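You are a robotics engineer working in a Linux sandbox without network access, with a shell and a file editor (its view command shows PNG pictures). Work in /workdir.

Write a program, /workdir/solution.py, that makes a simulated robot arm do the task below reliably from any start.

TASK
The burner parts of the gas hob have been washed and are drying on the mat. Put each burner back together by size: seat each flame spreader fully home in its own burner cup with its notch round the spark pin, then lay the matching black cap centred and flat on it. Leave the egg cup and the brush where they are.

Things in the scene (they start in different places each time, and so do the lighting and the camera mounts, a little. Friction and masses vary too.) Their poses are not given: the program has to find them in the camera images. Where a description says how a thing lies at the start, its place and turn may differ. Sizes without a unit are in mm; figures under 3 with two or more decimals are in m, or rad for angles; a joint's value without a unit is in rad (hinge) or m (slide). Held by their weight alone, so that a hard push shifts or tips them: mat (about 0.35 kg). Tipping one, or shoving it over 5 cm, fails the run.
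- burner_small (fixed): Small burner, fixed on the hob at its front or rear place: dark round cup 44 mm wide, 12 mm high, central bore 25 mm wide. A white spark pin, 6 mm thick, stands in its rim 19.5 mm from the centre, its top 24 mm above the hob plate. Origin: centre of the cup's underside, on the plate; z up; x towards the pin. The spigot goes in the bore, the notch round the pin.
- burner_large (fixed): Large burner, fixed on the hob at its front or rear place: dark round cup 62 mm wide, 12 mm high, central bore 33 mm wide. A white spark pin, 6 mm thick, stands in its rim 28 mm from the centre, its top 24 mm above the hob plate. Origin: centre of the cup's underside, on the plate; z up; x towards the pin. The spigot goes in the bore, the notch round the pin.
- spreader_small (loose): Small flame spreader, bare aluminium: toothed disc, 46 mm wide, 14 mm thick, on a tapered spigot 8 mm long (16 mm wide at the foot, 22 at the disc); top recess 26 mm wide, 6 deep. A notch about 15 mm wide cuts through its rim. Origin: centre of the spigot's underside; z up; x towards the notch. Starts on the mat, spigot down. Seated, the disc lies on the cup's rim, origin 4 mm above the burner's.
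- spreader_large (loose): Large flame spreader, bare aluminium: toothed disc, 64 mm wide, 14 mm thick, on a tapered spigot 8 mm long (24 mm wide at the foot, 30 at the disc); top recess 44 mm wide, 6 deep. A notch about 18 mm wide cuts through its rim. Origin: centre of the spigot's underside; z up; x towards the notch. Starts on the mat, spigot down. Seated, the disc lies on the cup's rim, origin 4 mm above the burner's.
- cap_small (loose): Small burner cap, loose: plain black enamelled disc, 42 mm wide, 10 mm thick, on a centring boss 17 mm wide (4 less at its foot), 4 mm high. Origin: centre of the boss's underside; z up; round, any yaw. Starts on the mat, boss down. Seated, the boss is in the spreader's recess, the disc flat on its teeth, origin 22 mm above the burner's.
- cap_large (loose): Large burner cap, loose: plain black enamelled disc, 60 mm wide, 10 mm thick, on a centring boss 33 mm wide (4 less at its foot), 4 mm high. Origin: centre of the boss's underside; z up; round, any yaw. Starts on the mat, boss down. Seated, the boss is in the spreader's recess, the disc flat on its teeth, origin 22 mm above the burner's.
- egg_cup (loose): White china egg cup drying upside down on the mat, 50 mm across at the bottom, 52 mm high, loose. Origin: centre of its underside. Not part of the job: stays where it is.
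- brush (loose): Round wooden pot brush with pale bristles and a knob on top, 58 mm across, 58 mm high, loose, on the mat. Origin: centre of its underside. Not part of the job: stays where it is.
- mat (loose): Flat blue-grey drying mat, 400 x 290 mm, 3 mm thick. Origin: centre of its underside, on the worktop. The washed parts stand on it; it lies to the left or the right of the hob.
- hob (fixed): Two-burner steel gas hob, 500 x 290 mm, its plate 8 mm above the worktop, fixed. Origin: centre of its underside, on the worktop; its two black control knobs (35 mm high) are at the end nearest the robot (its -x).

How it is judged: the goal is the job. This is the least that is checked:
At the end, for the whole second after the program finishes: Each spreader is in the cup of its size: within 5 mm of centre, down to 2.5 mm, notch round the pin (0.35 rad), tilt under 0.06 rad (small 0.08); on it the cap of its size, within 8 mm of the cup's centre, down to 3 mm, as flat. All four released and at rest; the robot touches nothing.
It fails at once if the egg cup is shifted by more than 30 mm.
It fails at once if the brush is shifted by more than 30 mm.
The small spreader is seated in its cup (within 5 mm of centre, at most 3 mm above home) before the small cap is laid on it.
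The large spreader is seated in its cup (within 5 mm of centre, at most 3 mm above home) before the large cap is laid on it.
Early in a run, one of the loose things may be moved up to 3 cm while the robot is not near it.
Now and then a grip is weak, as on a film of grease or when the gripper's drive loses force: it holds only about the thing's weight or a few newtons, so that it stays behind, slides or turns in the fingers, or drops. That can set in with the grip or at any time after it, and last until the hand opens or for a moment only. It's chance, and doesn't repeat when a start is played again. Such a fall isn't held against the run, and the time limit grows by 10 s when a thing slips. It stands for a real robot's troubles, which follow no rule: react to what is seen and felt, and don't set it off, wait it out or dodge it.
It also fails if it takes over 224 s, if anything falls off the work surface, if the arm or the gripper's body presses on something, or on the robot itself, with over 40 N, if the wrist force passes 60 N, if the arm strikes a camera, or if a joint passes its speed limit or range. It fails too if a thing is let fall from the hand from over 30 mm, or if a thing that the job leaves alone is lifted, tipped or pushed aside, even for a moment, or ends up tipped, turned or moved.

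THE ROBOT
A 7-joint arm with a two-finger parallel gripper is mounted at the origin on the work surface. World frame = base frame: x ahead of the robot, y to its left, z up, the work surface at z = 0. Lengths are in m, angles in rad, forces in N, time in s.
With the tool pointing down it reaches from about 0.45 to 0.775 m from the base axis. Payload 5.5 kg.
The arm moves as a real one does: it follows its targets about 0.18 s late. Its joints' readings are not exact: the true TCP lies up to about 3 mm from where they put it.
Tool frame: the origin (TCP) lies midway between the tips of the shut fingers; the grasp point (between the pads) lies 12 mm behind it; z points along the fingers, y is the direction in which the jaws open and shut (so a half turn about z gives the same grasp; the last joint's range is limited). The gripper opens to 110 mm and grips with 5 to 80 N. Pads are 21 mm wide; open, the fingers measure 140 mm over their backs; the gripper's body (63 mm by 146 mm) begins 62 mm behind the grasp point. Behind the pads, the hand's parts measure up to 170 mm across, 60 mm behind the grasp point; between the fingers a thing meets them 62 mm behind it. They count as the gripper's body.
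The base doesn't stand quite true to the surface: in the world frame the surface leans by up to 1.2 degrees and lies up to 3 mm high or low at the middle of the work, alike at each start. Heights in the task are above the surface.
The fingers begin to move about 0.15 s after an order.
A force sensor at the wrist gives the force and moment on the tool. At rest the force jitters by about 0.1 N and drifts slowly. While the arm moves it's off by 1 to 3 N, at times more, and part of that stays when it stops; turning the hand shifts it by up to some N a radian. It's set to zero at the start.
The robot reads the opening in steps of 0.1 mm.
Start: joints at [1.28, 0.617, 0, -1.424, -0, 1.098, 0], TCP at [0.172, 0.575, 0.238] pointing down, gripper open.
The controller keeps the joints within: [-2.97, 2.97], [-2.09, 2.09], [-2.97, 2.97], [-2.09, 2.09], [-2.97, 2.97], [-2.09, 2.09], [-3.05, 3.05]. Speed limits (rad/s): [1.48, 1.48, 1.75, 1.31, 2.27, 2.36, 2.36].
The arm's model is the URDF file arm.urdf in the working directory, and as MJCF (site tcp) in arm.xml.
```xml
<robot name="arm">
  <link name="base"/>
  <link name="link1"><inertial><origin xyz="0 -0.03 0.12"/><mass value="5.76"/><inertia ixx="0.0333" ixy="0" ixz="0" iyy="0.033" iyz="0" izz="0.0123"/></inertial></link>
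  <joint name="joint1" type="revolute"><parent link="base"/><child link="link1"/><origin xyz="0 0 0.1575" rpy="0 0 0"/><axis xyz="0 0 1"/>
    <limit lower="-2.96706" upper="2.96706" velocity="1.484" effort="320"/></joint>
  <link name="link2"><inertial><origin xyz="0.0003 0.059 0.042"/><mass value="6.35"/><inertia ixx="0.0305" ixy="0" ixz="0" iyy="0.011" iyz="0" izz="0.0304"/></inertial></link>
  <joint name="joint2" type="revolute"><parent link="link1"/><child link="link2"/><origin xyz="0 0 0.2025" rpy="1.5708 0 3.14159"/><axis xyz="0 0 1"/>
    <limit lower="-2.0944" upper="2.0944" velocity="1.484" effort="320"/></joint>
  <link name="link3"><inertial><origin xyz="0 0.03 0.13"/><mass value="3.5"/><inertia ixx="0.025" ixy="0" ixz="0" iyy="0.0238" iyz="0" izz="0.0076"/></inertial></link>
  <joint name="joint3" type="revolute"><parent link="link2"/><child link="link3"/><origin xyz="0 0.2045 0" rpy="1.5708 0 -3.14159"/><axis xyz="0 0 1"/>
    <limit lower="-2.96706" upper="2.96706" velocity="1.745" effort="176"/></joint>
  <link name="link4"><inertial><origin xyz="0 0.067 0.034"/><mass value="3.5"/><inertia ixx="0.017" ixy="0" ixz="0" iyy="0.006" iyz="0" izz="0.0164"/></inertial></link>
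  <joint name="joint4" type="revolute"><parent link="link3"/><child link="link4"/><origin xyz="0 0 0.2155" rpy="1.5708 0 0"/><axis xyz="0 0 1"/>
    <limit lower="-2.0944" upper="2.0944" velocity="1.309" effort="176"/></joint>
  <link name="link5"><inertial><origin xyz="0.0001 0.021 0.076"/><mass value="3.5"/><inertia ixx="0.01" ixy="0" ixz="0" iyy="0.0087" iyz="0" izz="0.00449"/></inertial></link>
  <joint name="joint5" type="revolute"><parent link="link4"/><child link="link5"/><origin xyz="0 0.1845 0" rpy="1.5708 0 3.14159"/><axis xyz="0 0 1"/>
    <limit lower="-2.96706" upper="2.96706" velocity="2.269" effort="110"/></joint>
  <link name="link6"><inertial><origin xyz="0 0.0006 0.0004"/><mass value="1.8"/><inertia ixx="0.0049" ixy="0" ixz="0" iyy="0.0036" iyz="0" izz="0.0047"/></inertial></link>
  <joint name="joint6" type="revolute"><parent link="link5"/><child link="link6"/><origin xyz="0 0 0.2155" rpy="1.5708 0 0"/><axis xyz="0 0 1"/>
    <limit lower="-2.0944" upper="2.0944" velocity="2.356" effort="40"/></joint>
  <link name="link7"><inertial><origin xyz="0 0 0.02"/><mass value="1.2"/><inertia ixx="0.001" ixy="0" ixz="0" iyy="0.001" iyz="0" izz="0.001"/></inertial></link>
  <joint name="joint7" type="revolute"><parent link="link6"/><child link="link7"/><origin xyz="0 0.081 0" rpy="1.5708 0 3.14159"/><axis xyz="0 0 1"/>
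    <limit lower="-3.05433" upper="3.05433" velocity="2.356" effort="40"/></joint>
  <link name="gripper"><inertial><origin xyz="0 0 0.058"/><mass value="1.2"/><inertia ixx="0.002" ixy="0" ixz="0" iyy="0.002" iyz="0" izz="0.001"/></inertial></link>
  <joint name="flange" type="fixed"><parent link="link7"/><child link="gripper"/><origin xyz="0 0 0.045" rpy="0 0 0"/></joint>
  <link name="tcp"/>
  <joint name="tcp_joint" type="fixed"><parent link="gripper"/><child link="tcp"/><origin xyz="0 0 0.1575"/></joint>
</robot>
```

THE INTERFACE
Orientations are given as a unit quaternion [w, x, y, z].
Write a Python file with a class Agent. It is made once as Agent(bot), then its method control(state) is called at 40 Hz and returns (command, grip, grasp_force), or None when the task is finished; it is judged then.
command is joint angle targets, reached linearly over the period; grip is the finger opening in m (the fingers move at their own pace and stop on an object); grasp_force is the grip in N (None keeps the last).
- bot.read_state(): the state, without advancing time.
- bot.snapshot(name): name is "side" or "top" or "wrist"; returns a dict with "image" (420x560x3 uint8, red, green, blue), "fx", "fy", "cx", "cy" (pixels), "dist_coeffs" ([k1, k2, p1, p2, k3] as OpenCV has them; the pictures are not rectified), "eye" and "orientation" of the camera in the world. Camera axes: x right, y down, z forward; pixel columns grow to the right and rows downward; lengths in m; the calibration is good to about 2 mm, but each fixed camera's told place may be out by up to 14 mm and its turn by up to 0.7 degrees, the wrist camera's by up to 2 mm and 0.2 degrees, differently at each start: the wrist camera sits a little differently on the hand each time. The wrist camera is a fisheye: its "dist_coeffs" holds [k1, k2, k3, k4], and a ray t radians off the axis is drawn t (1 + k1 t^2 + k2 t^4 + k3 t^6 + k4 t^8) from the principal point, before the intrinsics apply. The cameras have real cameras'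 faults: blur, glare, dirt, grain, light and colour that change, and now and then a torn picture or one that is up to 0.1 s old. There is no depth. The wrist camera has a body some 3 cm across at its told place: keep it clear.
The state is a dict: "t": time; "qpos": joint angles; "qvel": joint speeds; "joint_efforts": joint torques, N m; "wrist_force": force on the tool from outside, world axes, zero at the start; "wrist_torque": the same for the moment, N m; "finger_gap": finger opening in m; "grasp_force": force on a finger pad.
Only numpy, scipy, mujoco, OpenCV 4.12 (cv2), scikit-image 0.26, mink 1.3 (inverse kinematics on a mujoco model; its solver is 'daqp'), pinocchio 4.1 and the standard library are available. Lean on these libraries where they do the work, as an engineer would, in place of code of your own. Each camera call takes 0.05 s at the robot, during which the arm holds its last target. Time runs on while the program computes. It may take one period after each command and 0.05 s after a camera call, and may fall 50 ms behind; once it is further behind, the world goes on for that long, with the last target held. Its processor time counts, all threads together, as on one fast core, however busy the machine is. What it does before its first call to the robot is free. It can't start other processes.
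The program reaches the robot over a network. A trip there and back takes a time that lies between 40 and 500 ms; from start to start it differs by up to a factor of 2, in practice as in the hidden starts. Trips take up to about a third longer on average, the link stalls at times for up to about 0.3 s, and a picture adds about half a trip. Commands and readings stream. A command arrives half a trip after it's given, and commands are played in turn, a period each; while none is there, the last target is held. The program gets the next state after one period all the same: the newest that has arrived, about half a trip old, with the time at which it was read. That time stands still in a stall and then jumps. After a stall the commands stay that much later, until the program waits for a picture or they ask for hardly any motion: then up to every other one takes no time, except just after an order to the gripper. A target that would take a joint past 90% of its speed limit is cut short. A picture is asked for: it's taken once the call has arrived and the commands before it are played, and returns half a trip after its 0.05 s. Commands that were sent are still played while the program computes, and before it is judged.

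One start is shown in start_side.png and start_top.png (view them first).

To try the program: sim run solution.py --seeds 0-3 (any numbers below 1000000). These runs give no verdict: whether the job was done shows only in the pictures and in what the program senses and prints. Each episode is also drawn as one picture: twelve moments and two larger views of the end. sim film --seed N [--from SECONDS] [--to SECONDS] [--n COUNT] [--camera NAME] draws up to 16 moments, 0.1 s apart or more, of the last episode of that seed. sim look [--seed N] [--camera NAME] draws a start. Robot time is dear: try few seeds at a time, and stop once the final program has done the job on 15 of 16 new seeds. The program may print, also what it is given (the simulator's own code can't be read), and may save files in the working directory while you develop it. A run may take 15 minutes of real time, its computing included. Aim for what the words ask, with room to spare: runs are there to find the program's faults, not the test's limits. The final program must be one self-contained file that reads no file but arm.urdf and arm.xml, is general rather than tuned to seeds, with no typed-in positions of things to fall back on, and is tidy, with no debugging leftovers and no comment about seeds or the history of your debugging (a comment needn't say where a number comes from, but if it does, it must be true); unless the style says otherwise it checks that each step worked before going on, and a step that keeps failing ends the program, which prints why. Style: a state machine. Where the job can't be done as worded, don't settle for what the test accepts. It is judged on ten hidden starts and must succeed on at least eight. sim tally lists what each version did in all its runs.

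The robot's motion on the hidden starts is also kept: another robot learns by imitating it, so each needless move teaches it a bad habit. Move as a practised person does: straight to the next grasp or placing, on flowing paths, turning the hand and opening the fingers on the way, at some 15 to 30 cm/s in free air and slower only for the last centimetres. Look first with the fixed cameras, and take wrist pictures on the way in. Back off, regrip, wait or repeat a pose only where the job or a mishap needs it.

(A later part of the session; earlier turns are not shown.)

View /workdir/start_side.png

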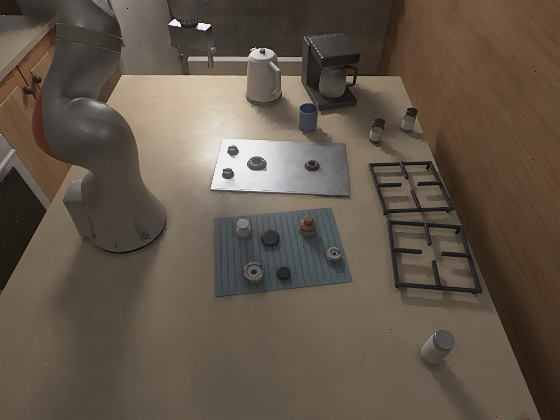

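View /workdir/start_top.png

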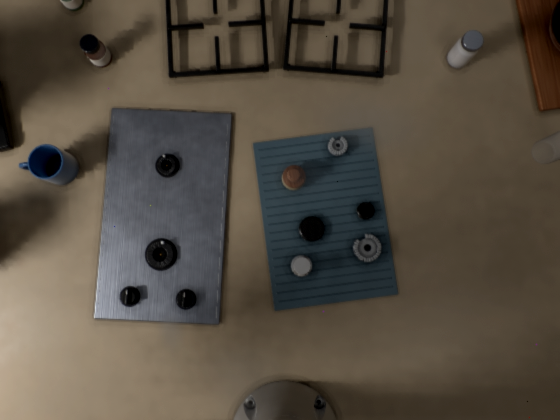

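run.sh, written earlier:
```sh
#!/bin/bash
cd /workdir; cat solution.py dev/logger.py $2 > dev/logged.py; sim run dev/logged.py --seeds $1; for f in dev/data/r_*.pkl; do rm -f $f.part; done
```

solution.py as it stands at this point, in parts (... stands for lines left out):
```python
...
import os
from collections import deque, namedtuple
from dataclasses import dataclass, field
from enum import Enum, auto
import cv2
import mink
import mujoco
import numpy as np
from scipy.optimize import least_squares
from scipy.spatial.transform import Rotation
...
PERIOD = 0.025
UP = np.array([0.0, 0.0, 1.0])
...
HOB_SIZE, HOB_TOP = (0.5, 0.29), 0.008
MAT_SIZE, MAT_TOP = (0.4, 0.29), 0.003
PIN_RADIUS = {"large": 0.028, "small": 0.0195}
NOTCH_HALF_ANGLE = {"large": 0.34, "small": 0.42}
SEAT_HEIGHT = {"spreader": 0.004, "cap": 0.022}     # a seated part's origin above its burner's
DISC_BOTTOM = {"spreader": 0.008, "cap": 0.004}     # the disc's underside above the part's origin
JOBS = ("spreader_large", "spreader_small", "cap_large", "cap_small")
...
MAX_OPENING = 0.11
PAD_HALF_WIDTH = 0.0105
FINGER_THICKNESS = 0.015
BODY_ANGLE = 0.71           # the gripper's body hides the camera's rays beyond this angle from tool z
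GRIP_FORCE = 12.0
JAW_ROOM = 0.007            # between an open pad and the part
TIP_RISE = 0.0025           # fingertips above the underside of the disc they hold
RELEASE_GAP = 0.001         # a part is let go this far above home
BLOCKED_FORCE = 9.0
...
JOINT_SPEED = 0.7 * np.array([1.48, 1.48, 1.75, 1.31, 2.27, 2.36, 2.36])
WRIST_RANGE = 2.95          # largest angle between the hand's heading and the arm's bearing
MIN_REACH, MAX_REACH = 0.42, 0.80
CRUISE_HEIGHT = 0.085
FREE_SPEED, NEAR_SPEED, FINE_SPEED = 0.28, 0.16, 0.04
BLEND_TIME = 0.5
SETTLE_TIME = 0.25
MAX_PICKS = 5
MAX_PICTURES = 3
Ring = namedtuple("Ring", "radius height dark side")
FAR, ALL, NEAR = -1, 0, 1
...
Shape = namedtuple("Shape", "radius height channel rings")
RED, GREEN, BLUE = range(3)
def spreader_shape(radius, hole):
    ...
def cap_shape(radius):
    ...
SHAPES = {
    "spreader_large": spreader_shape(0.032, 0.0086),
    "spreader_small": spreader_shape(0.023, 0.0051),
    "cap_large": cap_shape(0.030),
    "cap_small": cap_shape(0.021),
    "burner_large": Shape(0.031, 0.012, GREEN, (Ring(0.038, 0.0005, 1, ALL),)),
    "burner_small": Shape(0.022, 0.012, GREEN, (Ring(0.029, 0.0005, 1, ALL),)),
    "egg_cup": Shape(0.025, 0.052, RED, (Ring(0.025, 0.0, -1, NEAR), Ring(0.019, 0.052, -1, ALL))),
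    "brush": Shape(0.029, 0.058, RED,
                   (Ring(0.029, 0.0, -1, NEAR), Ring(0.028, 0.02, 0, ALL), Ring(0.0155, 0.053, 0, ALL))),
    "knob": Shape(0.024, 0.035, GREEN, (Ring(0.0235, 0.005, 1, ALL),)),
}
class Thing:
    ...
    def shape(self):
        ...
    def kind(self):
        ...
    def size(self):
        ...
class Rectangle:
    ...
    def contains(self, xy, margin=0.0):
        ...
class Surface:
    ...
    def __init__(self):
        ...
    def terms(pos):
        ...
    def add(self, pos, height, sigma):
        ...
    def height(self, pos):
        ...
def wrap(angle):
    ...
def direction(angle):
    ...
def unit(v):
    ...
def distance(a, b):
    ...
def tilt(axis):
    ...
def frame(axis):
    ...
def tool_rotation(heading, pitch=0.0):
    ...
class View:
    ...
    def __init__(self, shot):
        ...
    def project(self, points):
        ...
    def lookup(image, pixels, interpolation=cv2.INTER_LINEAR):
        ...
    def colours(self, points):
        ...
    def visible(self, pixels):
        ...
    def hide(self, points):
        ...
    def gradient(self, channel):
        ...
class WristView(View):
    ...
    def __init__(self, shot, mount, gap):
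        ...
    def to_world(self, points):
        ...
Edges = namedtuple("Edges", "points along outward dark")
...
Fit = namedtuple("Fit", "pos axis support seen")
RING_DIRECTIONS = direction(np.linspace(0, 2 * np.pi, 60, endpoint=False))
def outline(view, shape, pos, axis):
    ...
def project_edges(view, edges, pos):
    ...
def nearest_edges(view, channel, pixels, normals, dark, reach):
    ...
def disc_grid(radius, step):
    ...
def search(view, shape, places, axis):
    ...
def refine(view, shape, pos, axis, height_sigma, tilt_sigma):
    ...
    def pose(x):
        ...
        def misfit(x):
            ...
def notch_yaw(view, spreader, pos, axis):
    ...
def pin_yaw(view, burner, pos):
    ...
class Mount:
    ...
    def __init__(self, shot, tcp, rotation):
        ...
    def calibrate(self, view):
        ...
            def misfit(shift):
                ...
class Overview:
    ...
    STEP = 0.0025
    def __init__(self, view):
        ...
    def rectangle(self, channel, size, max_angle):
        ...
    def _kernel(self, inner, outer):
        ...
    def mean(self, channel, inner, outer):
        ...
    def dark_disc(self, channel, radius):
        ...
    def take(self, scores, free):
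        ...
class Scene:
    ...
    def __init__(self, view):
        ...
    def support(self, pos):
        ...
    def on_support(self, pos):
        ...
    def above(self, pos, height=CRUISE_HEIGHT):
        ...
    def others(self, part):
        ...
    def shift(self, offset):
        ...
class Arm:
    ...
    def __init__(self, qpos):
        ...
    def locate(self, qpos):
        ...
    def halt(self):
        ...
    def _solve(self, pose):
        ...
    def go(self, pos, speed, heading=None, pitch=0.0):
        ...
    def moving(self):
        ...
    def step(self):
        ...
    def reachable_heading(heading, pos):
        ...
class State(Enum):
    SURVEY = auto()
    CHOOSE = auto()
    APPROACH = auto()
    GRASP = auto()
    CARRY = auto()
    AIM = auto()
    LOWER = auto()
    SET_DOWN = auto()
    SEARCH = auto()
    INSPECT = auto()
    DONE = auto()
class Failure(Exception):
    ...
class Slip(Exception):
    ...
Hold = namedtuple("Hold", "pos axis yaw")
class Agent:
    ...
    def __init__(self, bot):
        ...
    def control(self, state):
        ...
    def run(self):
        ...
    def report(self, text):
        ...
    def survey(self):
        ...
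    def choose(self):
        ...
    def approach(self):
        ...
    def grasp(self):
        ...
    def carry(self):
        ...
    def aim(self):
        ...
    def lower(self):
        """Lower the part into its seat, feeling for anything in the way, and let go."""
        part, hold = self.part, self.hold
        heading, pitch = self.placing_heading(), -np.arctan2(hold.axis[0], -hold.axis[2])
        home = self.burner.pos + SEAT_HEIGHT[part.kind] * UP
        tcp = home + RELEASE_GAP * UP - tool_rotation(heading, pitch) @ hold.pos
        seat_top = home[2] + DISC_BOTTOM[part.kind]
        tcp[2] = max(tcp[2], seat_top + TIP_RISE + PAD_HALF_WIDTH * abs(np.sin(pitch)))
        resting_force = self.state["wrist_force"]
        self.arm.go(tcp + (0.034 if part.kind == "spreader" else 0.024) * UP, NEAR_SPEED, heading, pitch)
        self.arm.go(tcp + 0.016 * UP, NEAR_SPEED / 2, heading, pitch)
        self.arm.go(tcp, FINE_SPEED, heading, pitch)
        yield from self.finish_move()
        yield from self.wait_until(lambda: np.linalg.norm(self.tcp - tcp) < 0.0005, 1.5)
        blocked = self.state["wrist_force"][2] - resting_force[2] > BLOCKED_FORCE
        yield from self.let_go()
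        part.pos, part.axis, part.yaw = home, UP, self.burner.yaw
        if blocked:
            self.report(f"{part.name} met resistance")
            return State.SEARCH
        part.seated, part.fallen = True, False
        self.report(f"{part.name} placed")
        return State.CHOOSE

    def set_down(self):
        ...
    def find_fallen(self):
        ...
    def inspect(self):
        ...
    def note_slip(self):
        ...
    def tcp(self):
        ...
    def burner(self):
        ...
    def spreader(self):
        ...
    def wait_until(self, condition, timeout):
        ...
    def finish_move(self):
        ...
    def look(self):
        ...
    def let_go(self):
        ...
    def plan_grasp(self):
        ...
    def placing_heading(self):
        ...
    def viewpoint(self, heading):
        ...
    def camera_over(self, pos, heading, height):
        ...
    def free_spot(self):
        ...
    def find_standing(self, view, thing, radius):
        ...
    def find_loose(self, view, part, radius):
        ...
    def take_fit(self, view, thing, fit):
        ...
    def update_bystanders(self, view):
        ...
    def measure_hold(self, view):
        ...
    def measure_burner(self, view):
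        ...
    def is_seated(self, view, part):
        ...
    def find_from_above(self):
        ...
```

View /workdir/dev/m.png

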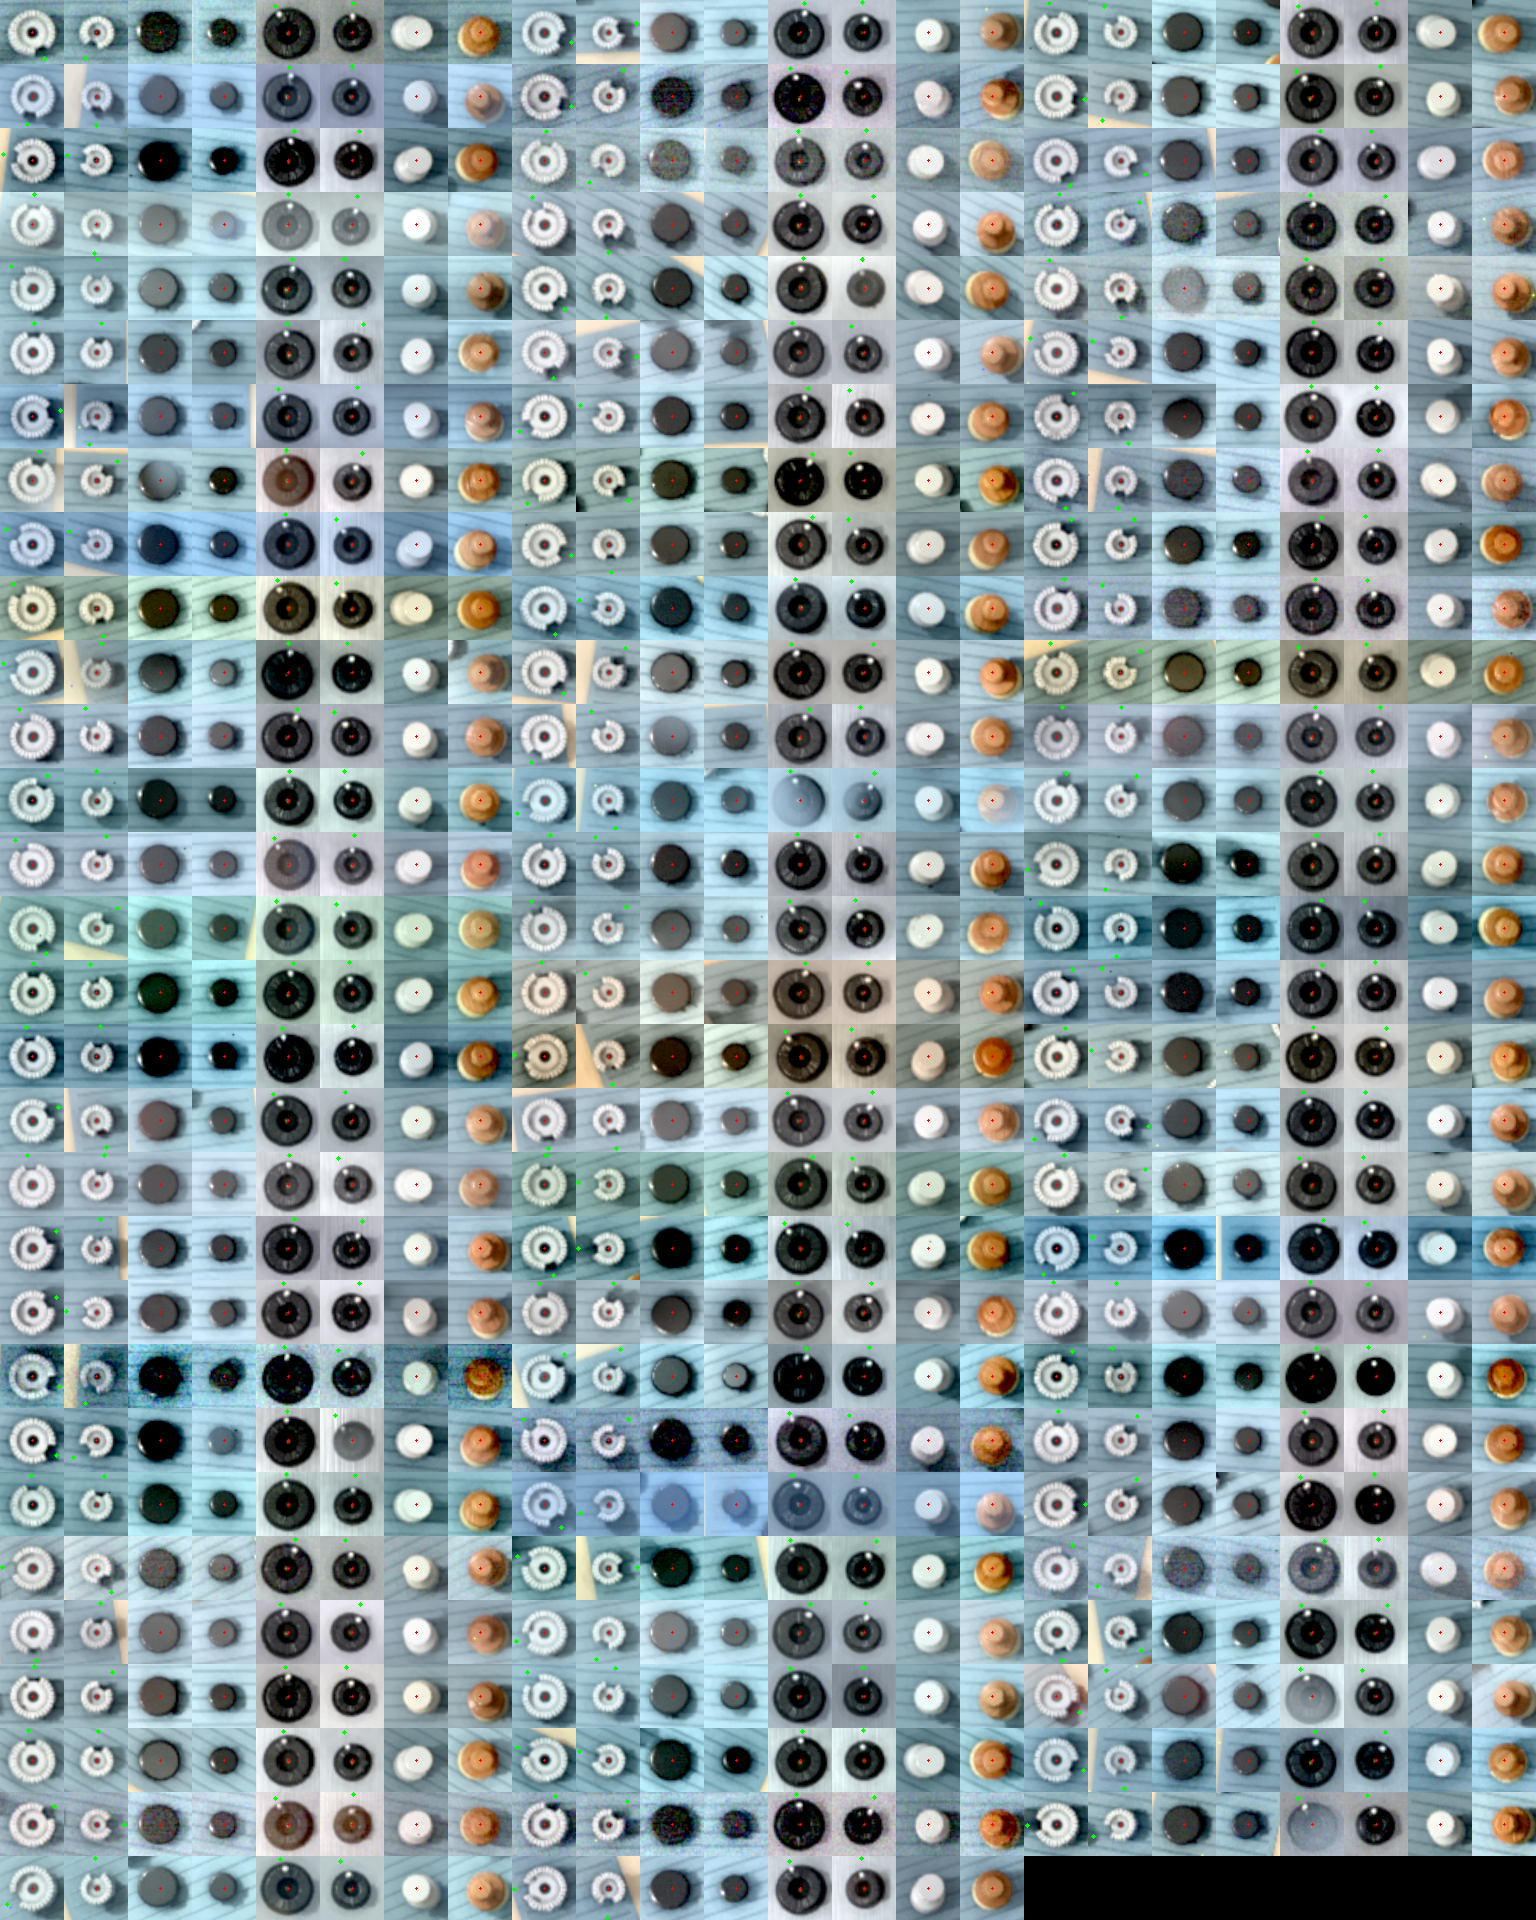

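```bash
cd /workdir; sed -i 's/self.placing_heading(), -np.arctan2/self.placing_heading(), np.arctan2/' solution.py; time dev/run.sh 0-1
```

```text
seed 0: ran (81.01 s, 1.98 s of it while the program computed)
  peaks (forces smoothed over 0.04 s; joint_speed as a share of its limit): {'wrist_N': 24.61, 'joint_speed': 0.7}
  printed:
    /workdir/dev/data/r_1799218894981139327.pkl
          fit spreader_large [518.2 -47.5   3.4] tilt 0.1 sup 0.81 seen 1.00
          hold0 [-0.   0.  10.5] yaw 8.4 head 84 gap 64.5
          fit spreader_large [568.1 171.   74.6] tilt 1.5 sup 0.69 seen 0.76
          fit burner_large [595.6 216.3   9. ] tilt 0.1 sup 1.00 seen 0.97
          hold [ 0.4  0.4 10.6] axis [  0.   -1.5 -57.3] yaw 138.4 pin 17.0 gap 64.5 err [-2.5 -0.4  0. ]
      14.5 s  spreader_large met resistance
       -> find_fallen 14.5
          fit spreader_large [598.8 217.4  18.8] tilt 14.4 sup 0.91 seen 1.00
          fit spreader_large [597.2 215.3  18.5] tilt 10.4 sup 0.91 seen 1.00
          fit spreader_large [592.8 221.7  19.4] tilt 19.7 sup 0.90 seen 1.00
          fit spreader_large [595.3 217.2  16.9] tilt 1.5 sup 0.86 seen 1.00
      16.3 s  spreader_large lies in its seat
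          fit spreader_small [ 562.4 -139.8    1.7] tilt 0.0 sup 0.76 seen 1.00
          hold0 [ 0.  -0.  10.5] yaw 8.2 head -94 gap 46.2
          fit spreader_small [378.7 199.4  76.3] tilt 1.5 sup 0.73 seen 0.87
          fit burner_small [385.9 229.   12.8] tilt 0.2 sup 1.00 seen 0.87
          hold [ 0.2 -0.2 10.6] axis [ -1.4   0.3 -57.3] yaw 92.2 pin 17.0 gap 46.2 err [-2.5 -0.4 -0. ]
      27.9 s  spreader_small met resistance
       -> find_fallen 27.9
          fit spreader_small [383.2 232.6  29.5] tilt 18.2 sup 0.81 seen 1.00
          fit spreader_small [389.7 233.1  26.9] tilt 22.8 sup 0.84 seen 1.00
          fit spreader_small [384.5 228.5  29.5] tilt 5.6 sup 0.77 seen 1.00
          fit spreader_small [385.  228.6  23.7] tilt 1.3 sup 0.72 seen 1.00
          fit spreader_small [390.5 225.4  30.3] tilt 19.1 sup 0.61 seen 1.00
          fit spreader_small [383.2 232.2  28.7] tilt 22.4 sup 0.56 seen 1.00
          fit spreader_small [388.7 223.9  28.3] tilt 16.6 sup 0.70 seen 1.00
          hold0 [-2.3  0.  10.2] yaw -26.7 head -44 gap 46.0
          fit spreader_small [372.4 212.   79.5] tilt 13.8 sup 0.64 seen 0.84
          fit burner_small [385.6 229.   12.4] tilt 0.1 sup 0.98 seen 1.00
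          hold [-2.9  1.2 10.2] axis [ 13.3  -3.4 -55.6] yaw 16.4 pin 16.0 gap 45.3 err [-2.7 -0.4  0. ]
      39.3 s  spreader_small met resistance
       -> find_fallen 39.3
          fit spreader_small [384.1 232.   26.1] tilt 18.4 sup 0.77 seen 1.00
          fit spreader_small [383.7 231.9  25. ] tilt 17.9 sup 0.80 seen 1.00
          fit spreader_small [378.  223.8  23.8] tilt 19.1 sup 0.73 seen 1.00
          fit spreader_small [381.6 228.7  23.9] tilt 1.9 sup 0.73 seen 1.00
          fit spreader_small [386.5 230.9  26.8] tilt 18.3 sup 0.80 seen 1.00
          fit spreader_small [388.  228.9  28.3] tilt 19.2 sup 0.83 seen 1.00
          fit spreader_small [388.4 229.   29. ] tilt 19.6 sup 0.80 seen 1.00
          hold0 [-2.6  0.1 10.1] yaw -40.5 head 5 gap 45.6
          fit spreader_small [371.6 211.6  78.3] tilt 16.9 sup 0.70 seen 0.88
          fit burner_small [385.5 229.1  12.3] tilt 0.1 sup 0.98 seen 1.00
          hold [-2.6  0.6 11.2] axis [ 16.6  -0.6 -54.8] yaw 132.2 pin 17.0 gap 45.6 err [-2.8 -0.4 -0. ]
      51.3 s  spreader_small met resistance
       -> find_fallen 51.3
          fit spreader_small [389.5 231.1  19.8] tilt 13.2 sup 0.81 seen 1.00
          fit spreader_small [388.2 232.8  22.9] tilt 3.1 sup 0.68 seen 1.00
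          fit spreader_small [391.1 238.6  21.2] tilt 20.7 sup 0.77 seen 1.00
          fit spreader_small [388.1 233.2  21.8] tilt 2.1 sup 0.69 seen 1.00
          fit spreader_small [391.6 238.9  23.3] tilt 21.9 sup 0.83 seen 1.00
          fit spreader_small [392.6 236.1  21.4] tilt 16.4 sup 0.81 seen 1.00
          fit spreader_small [386.5 238.   21.9] tilt 14.7 sup 0.87 seen 1.00
          hold0 [ 1.2 -1.6 10.2] yaw -28.6 head -118 gap 46.5
          fit spreader_small [364.  212.4  80.7] tilt 15.5 sup 0.67 seen 0.83
          fit burner_small [385.6 229.1  12.4] tilt 0.1 sup 0.98 seen 0.98
          hold [ 2.4 -0.1  8.7] axis [-15.3  -0.2 -55.2] yaw 125.3 pin 17.0 gap 46.5 err [-2.8 -0.3 -0.1]
      64.3 s  spreader_small met resistance
       -> find_fallen 64.3
          fit spreader_small [377.4 229.7  26.8] tilt 17.3 sup 0.86 seen 1.00
          fit spreader_small [378.8 225.8  26.7] tilt 5.4 sup 0.90 seen 1.00
          fit spreader_small [377.3 229.8  25.9] tilt 17.6 sup 0.87 seen 1.00
          fit spreader_small [379.5 225.7  23.4] tilt 2.1 sup 0.77 seen 1.00
          fit spreader_small [381.3 230.4  21.3] tilt 15.3 sup 0.82 seen 1.00
          fit spreader_small [380.6 228.   19.9] tilt 4.9 sup 0.81 seen 1.00
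          fit spreader_small [385.1 227.2  22.4] tilt 19.7 sup 0.78 seen 1.00
          hold0 [ 0.6 -0.4 10.5] yaw -3.9 head -138 gap 46.3
          fit spreader_small [365.5 213.9  80.1] tilt 3.2 sup 0.59 seen 0.84
          fit burner_small [386.1 229.1  12.7] tilt 0.0 sup 1.00 seen 1.00
          hold [ 0.3 -0.2  9.4] axis [ -3.2   0.1 -57.2] yaw -41.0 pin 16.0 gap 46.3 err [-2.9 -0.3 -0.1]
      75.8 s  spreader_small met resistance
       -> find_fallen 75.8
          fit spreader_small [388.7 233.4  28.7] tilt 19.7 sup 0.82 seen 1.00
          fit spreader_small [382.6 225.8  30. ] tilt 19.8 sup 0.72 seen 1.00
          fit spreader_small [382.1 233.4  25.6] tilt 17.7 sup 0.72 seen 1.00
          fit spreader_small [384.8 230.3  24.7] tilt 1.9 sup 0.60 seen 1.00
          fit spreader_small [389.9 234.4  29.6] tilt 19.0 sup 0.77 seen 1.00
          fit spreader_small [391.2 232.6  29.9] tilt 19.4 sup 0.78 seen 1.00
          fit spreader_small [387.3 232.   26.3] tilt 8.9 sup 0.62 seen 1.00
      79.4 s  stopped in GRASP: spreader_small is still not in place after 5 grasps
seed 1: ran (48.57 s, 1.42 s of it while the program computed)
  peaks (forces smoothed over 0.04 s; joint_speed as a share of its limit): {'wrist_N': 25.63, 'joint_speed': 0.69}
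  printed:
    /workdir/dev/data/r_1799218894990161906.pkl
          fit spreader_small [416.5 179.2   5.2] tilt 0.0 sup 0.78 seen 1.00
          hold0 [ 0.  -0.  10.5] yaw -7.2 head -123 gap 46.3
          fit spreader_small [ 593.3 -205.    75.1] tilt 0.4 sup 0.66 seen 0.88
          fit burner_small [ 620.2 -221.8    5.9] tilt 0.0 sup 1.00 seen 1.00
          hold [-0.2 -0.1  9.8] axis [  0.3   0.2 -57.3] yaw 114.8 pin -7.0 gap 46.3 err [-2.5 -2.3 -0.5]
      14.3 s  spreader_small met resistance
       -> find_fallen 14.3
          fit spreader_small [ 613.2 -214.9   19.9] tilt 16.0 sup 0.81 seen 1.00
          fit spreader_small [ 621.  -219.9   18.9] tilt 22.1 sup 0.84 seen 1.00
          fit spreader_small [ 613.6 -215.1   21.7] tilt 16.1 sup 0.77 seen 1.00
          fit spreader_small [ 615.3 -218.6   16.9] tilt 0.5 sup 0.76 seen 1.00
          fit spreader_small [ 616.5 -222.7   19.5] tilt 19.0 sup 0.78 seen 1.00
          fit spreader_small [ 618.2 -216.7   19.9] tilt 18.2 sup 0.76 seen 1.00
          fit spreader_small [ 612.5 -214.5   18.3] tilt 16.3 sup 0.74 seen 1.00
          hold0 [-0.6  2.5 10.1] yaw -2.4 head -134 gap 41.9
      20.8 s  spreader_small slipped from the fingers
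       -> find_fallen 20.8
          fit spreader_small [ 614.  -214.8   22.1] tilt 17.1 sup 0.74 seen 1.00
          fit spreader_small [ 621.7 -219.7   19.8] tilt 21.9 sup 0.86 seen 1.00
          fit spreader_small [ 619.5 -222.9   20.6] tilt 21.2 sup 0.88 seen 1.00
          fit spreader_small [ 616.1 -218.6   17.6] tilt 1.4 sup 0.67 seen 1.00
          fit spreader_small [ 619.3 -224.2   22.1] tilt 18.2 sup 0.80 seen 1.00
          fit spreader_small [ 615.2 -222.8   19.1] tilt 14.0 sup 0.63 seen 1.00
          fit spreader_small [ 616.7 -220.3   17.7] tilt 4.9 sup 0.63 seen 1.00
      25.9 s  the fingers did not close on the rim of spreader_small
      25.9 s  spreader_small slipped from the fingers
       -> find_fallen 25.9
          fit spreader_small [ 617.4 -217.3   17.6] tilt 20.6 sup 0.76 seen 1.00
          fit spreader_small [ 620.4 -222.9   21.7] tilt 23.1 sup 0.86 seen 1.00
          fit spreader_small [ 615.8 -227.6   20.9] tilt 19.9 sup 0.83 seen 1.00
          fit spreader_small [ 613.8 -221.8   15.7] tilt 1.2 sup 0.69 seen 1.00
          fit spreader_small [ 618.  -220.8   17.5] tilt 18.1 sup 0.78 seen 1.00
          fit spreader_small [ 614.7 -221.4   15.8] tilt 4.3 sup 0.73 seen 1.00
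          fit spreader_small [ 616.1 -225.    17.2] tilt 16.0 sup 0.77 seen 1.00
          hold0 [ 0.6  0.2 10.5] yaw 18.0 head -146 gap 47.1
          fit spreader_small [ 592.1 -220.4   72. ] tilt 14.1 sup 0.66 seen 0.84
          fit burner_small [ 620.5 -222.1    6.4] tilt 0.1 sup 0.98 seen 0.97
          hold [ 3.4 -0.1 10.9] axis [-13.9  -0.6 -55.6] yaw 110.3 pin -7.0 gap 46.8 err [-2.6 -2.3 -0.6]
      39.2 s  spreader_small met resistance
       -> find_fallen 39.2
          fit spreader_small [ 621.4 -218.2   23. ] tilt 17.2 sup 0.84 seen 1.00
          fit spreader_small [ 623.8 -226.8   21.8] tilt 21.2 sup 0.86 seen 1.00
          fit spreader_small [ 618.4 -219.5   22.8] tilt 14.0 sup 0.86 seen 1.00
          fit spreader_small [ 619.5 -222.6   20.6] tilt 2.1 sup 0.84 seen 1.00
          fit spreader_small [ 626.6 -223.9   21.4] tilt 19.6 sup 0.76 seen 1.00
          fit spreader_small [ 617.3 -224.3   20.8] tilt 17.4 sup 0.60 seen 1.00
          fit spreader_small [ 618.4 -220.1   23.3] tilt 21.6 sup 0.59 seen 1.00
      44.9 s  the fingers did not close on the rim of spreader_small
          fit spreader_small [ 620.8 -225.    21.2] tilt 19.9 sup 0.79 seen 1.00
          fit spreader_small [ 612.1 -220.6   20.8] tilt 21.8 sup 0.64 seen 1.00
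          fit spreader_small [ 615.9 -224.5   17.8] tilt 3.3 sup 0.72 seen 1.00
      47.0 s  stopped in GRASP: spreader_small is still not in place after 5 grasps
seed 0 drawn, picture: /workdir/pics/film_8_0.png
seed 1 drawn, picture: /workdir/pics/film_8_1.png
2 run

real	1m11.856s
user	0m0.024s
sys	0m0.010s
```

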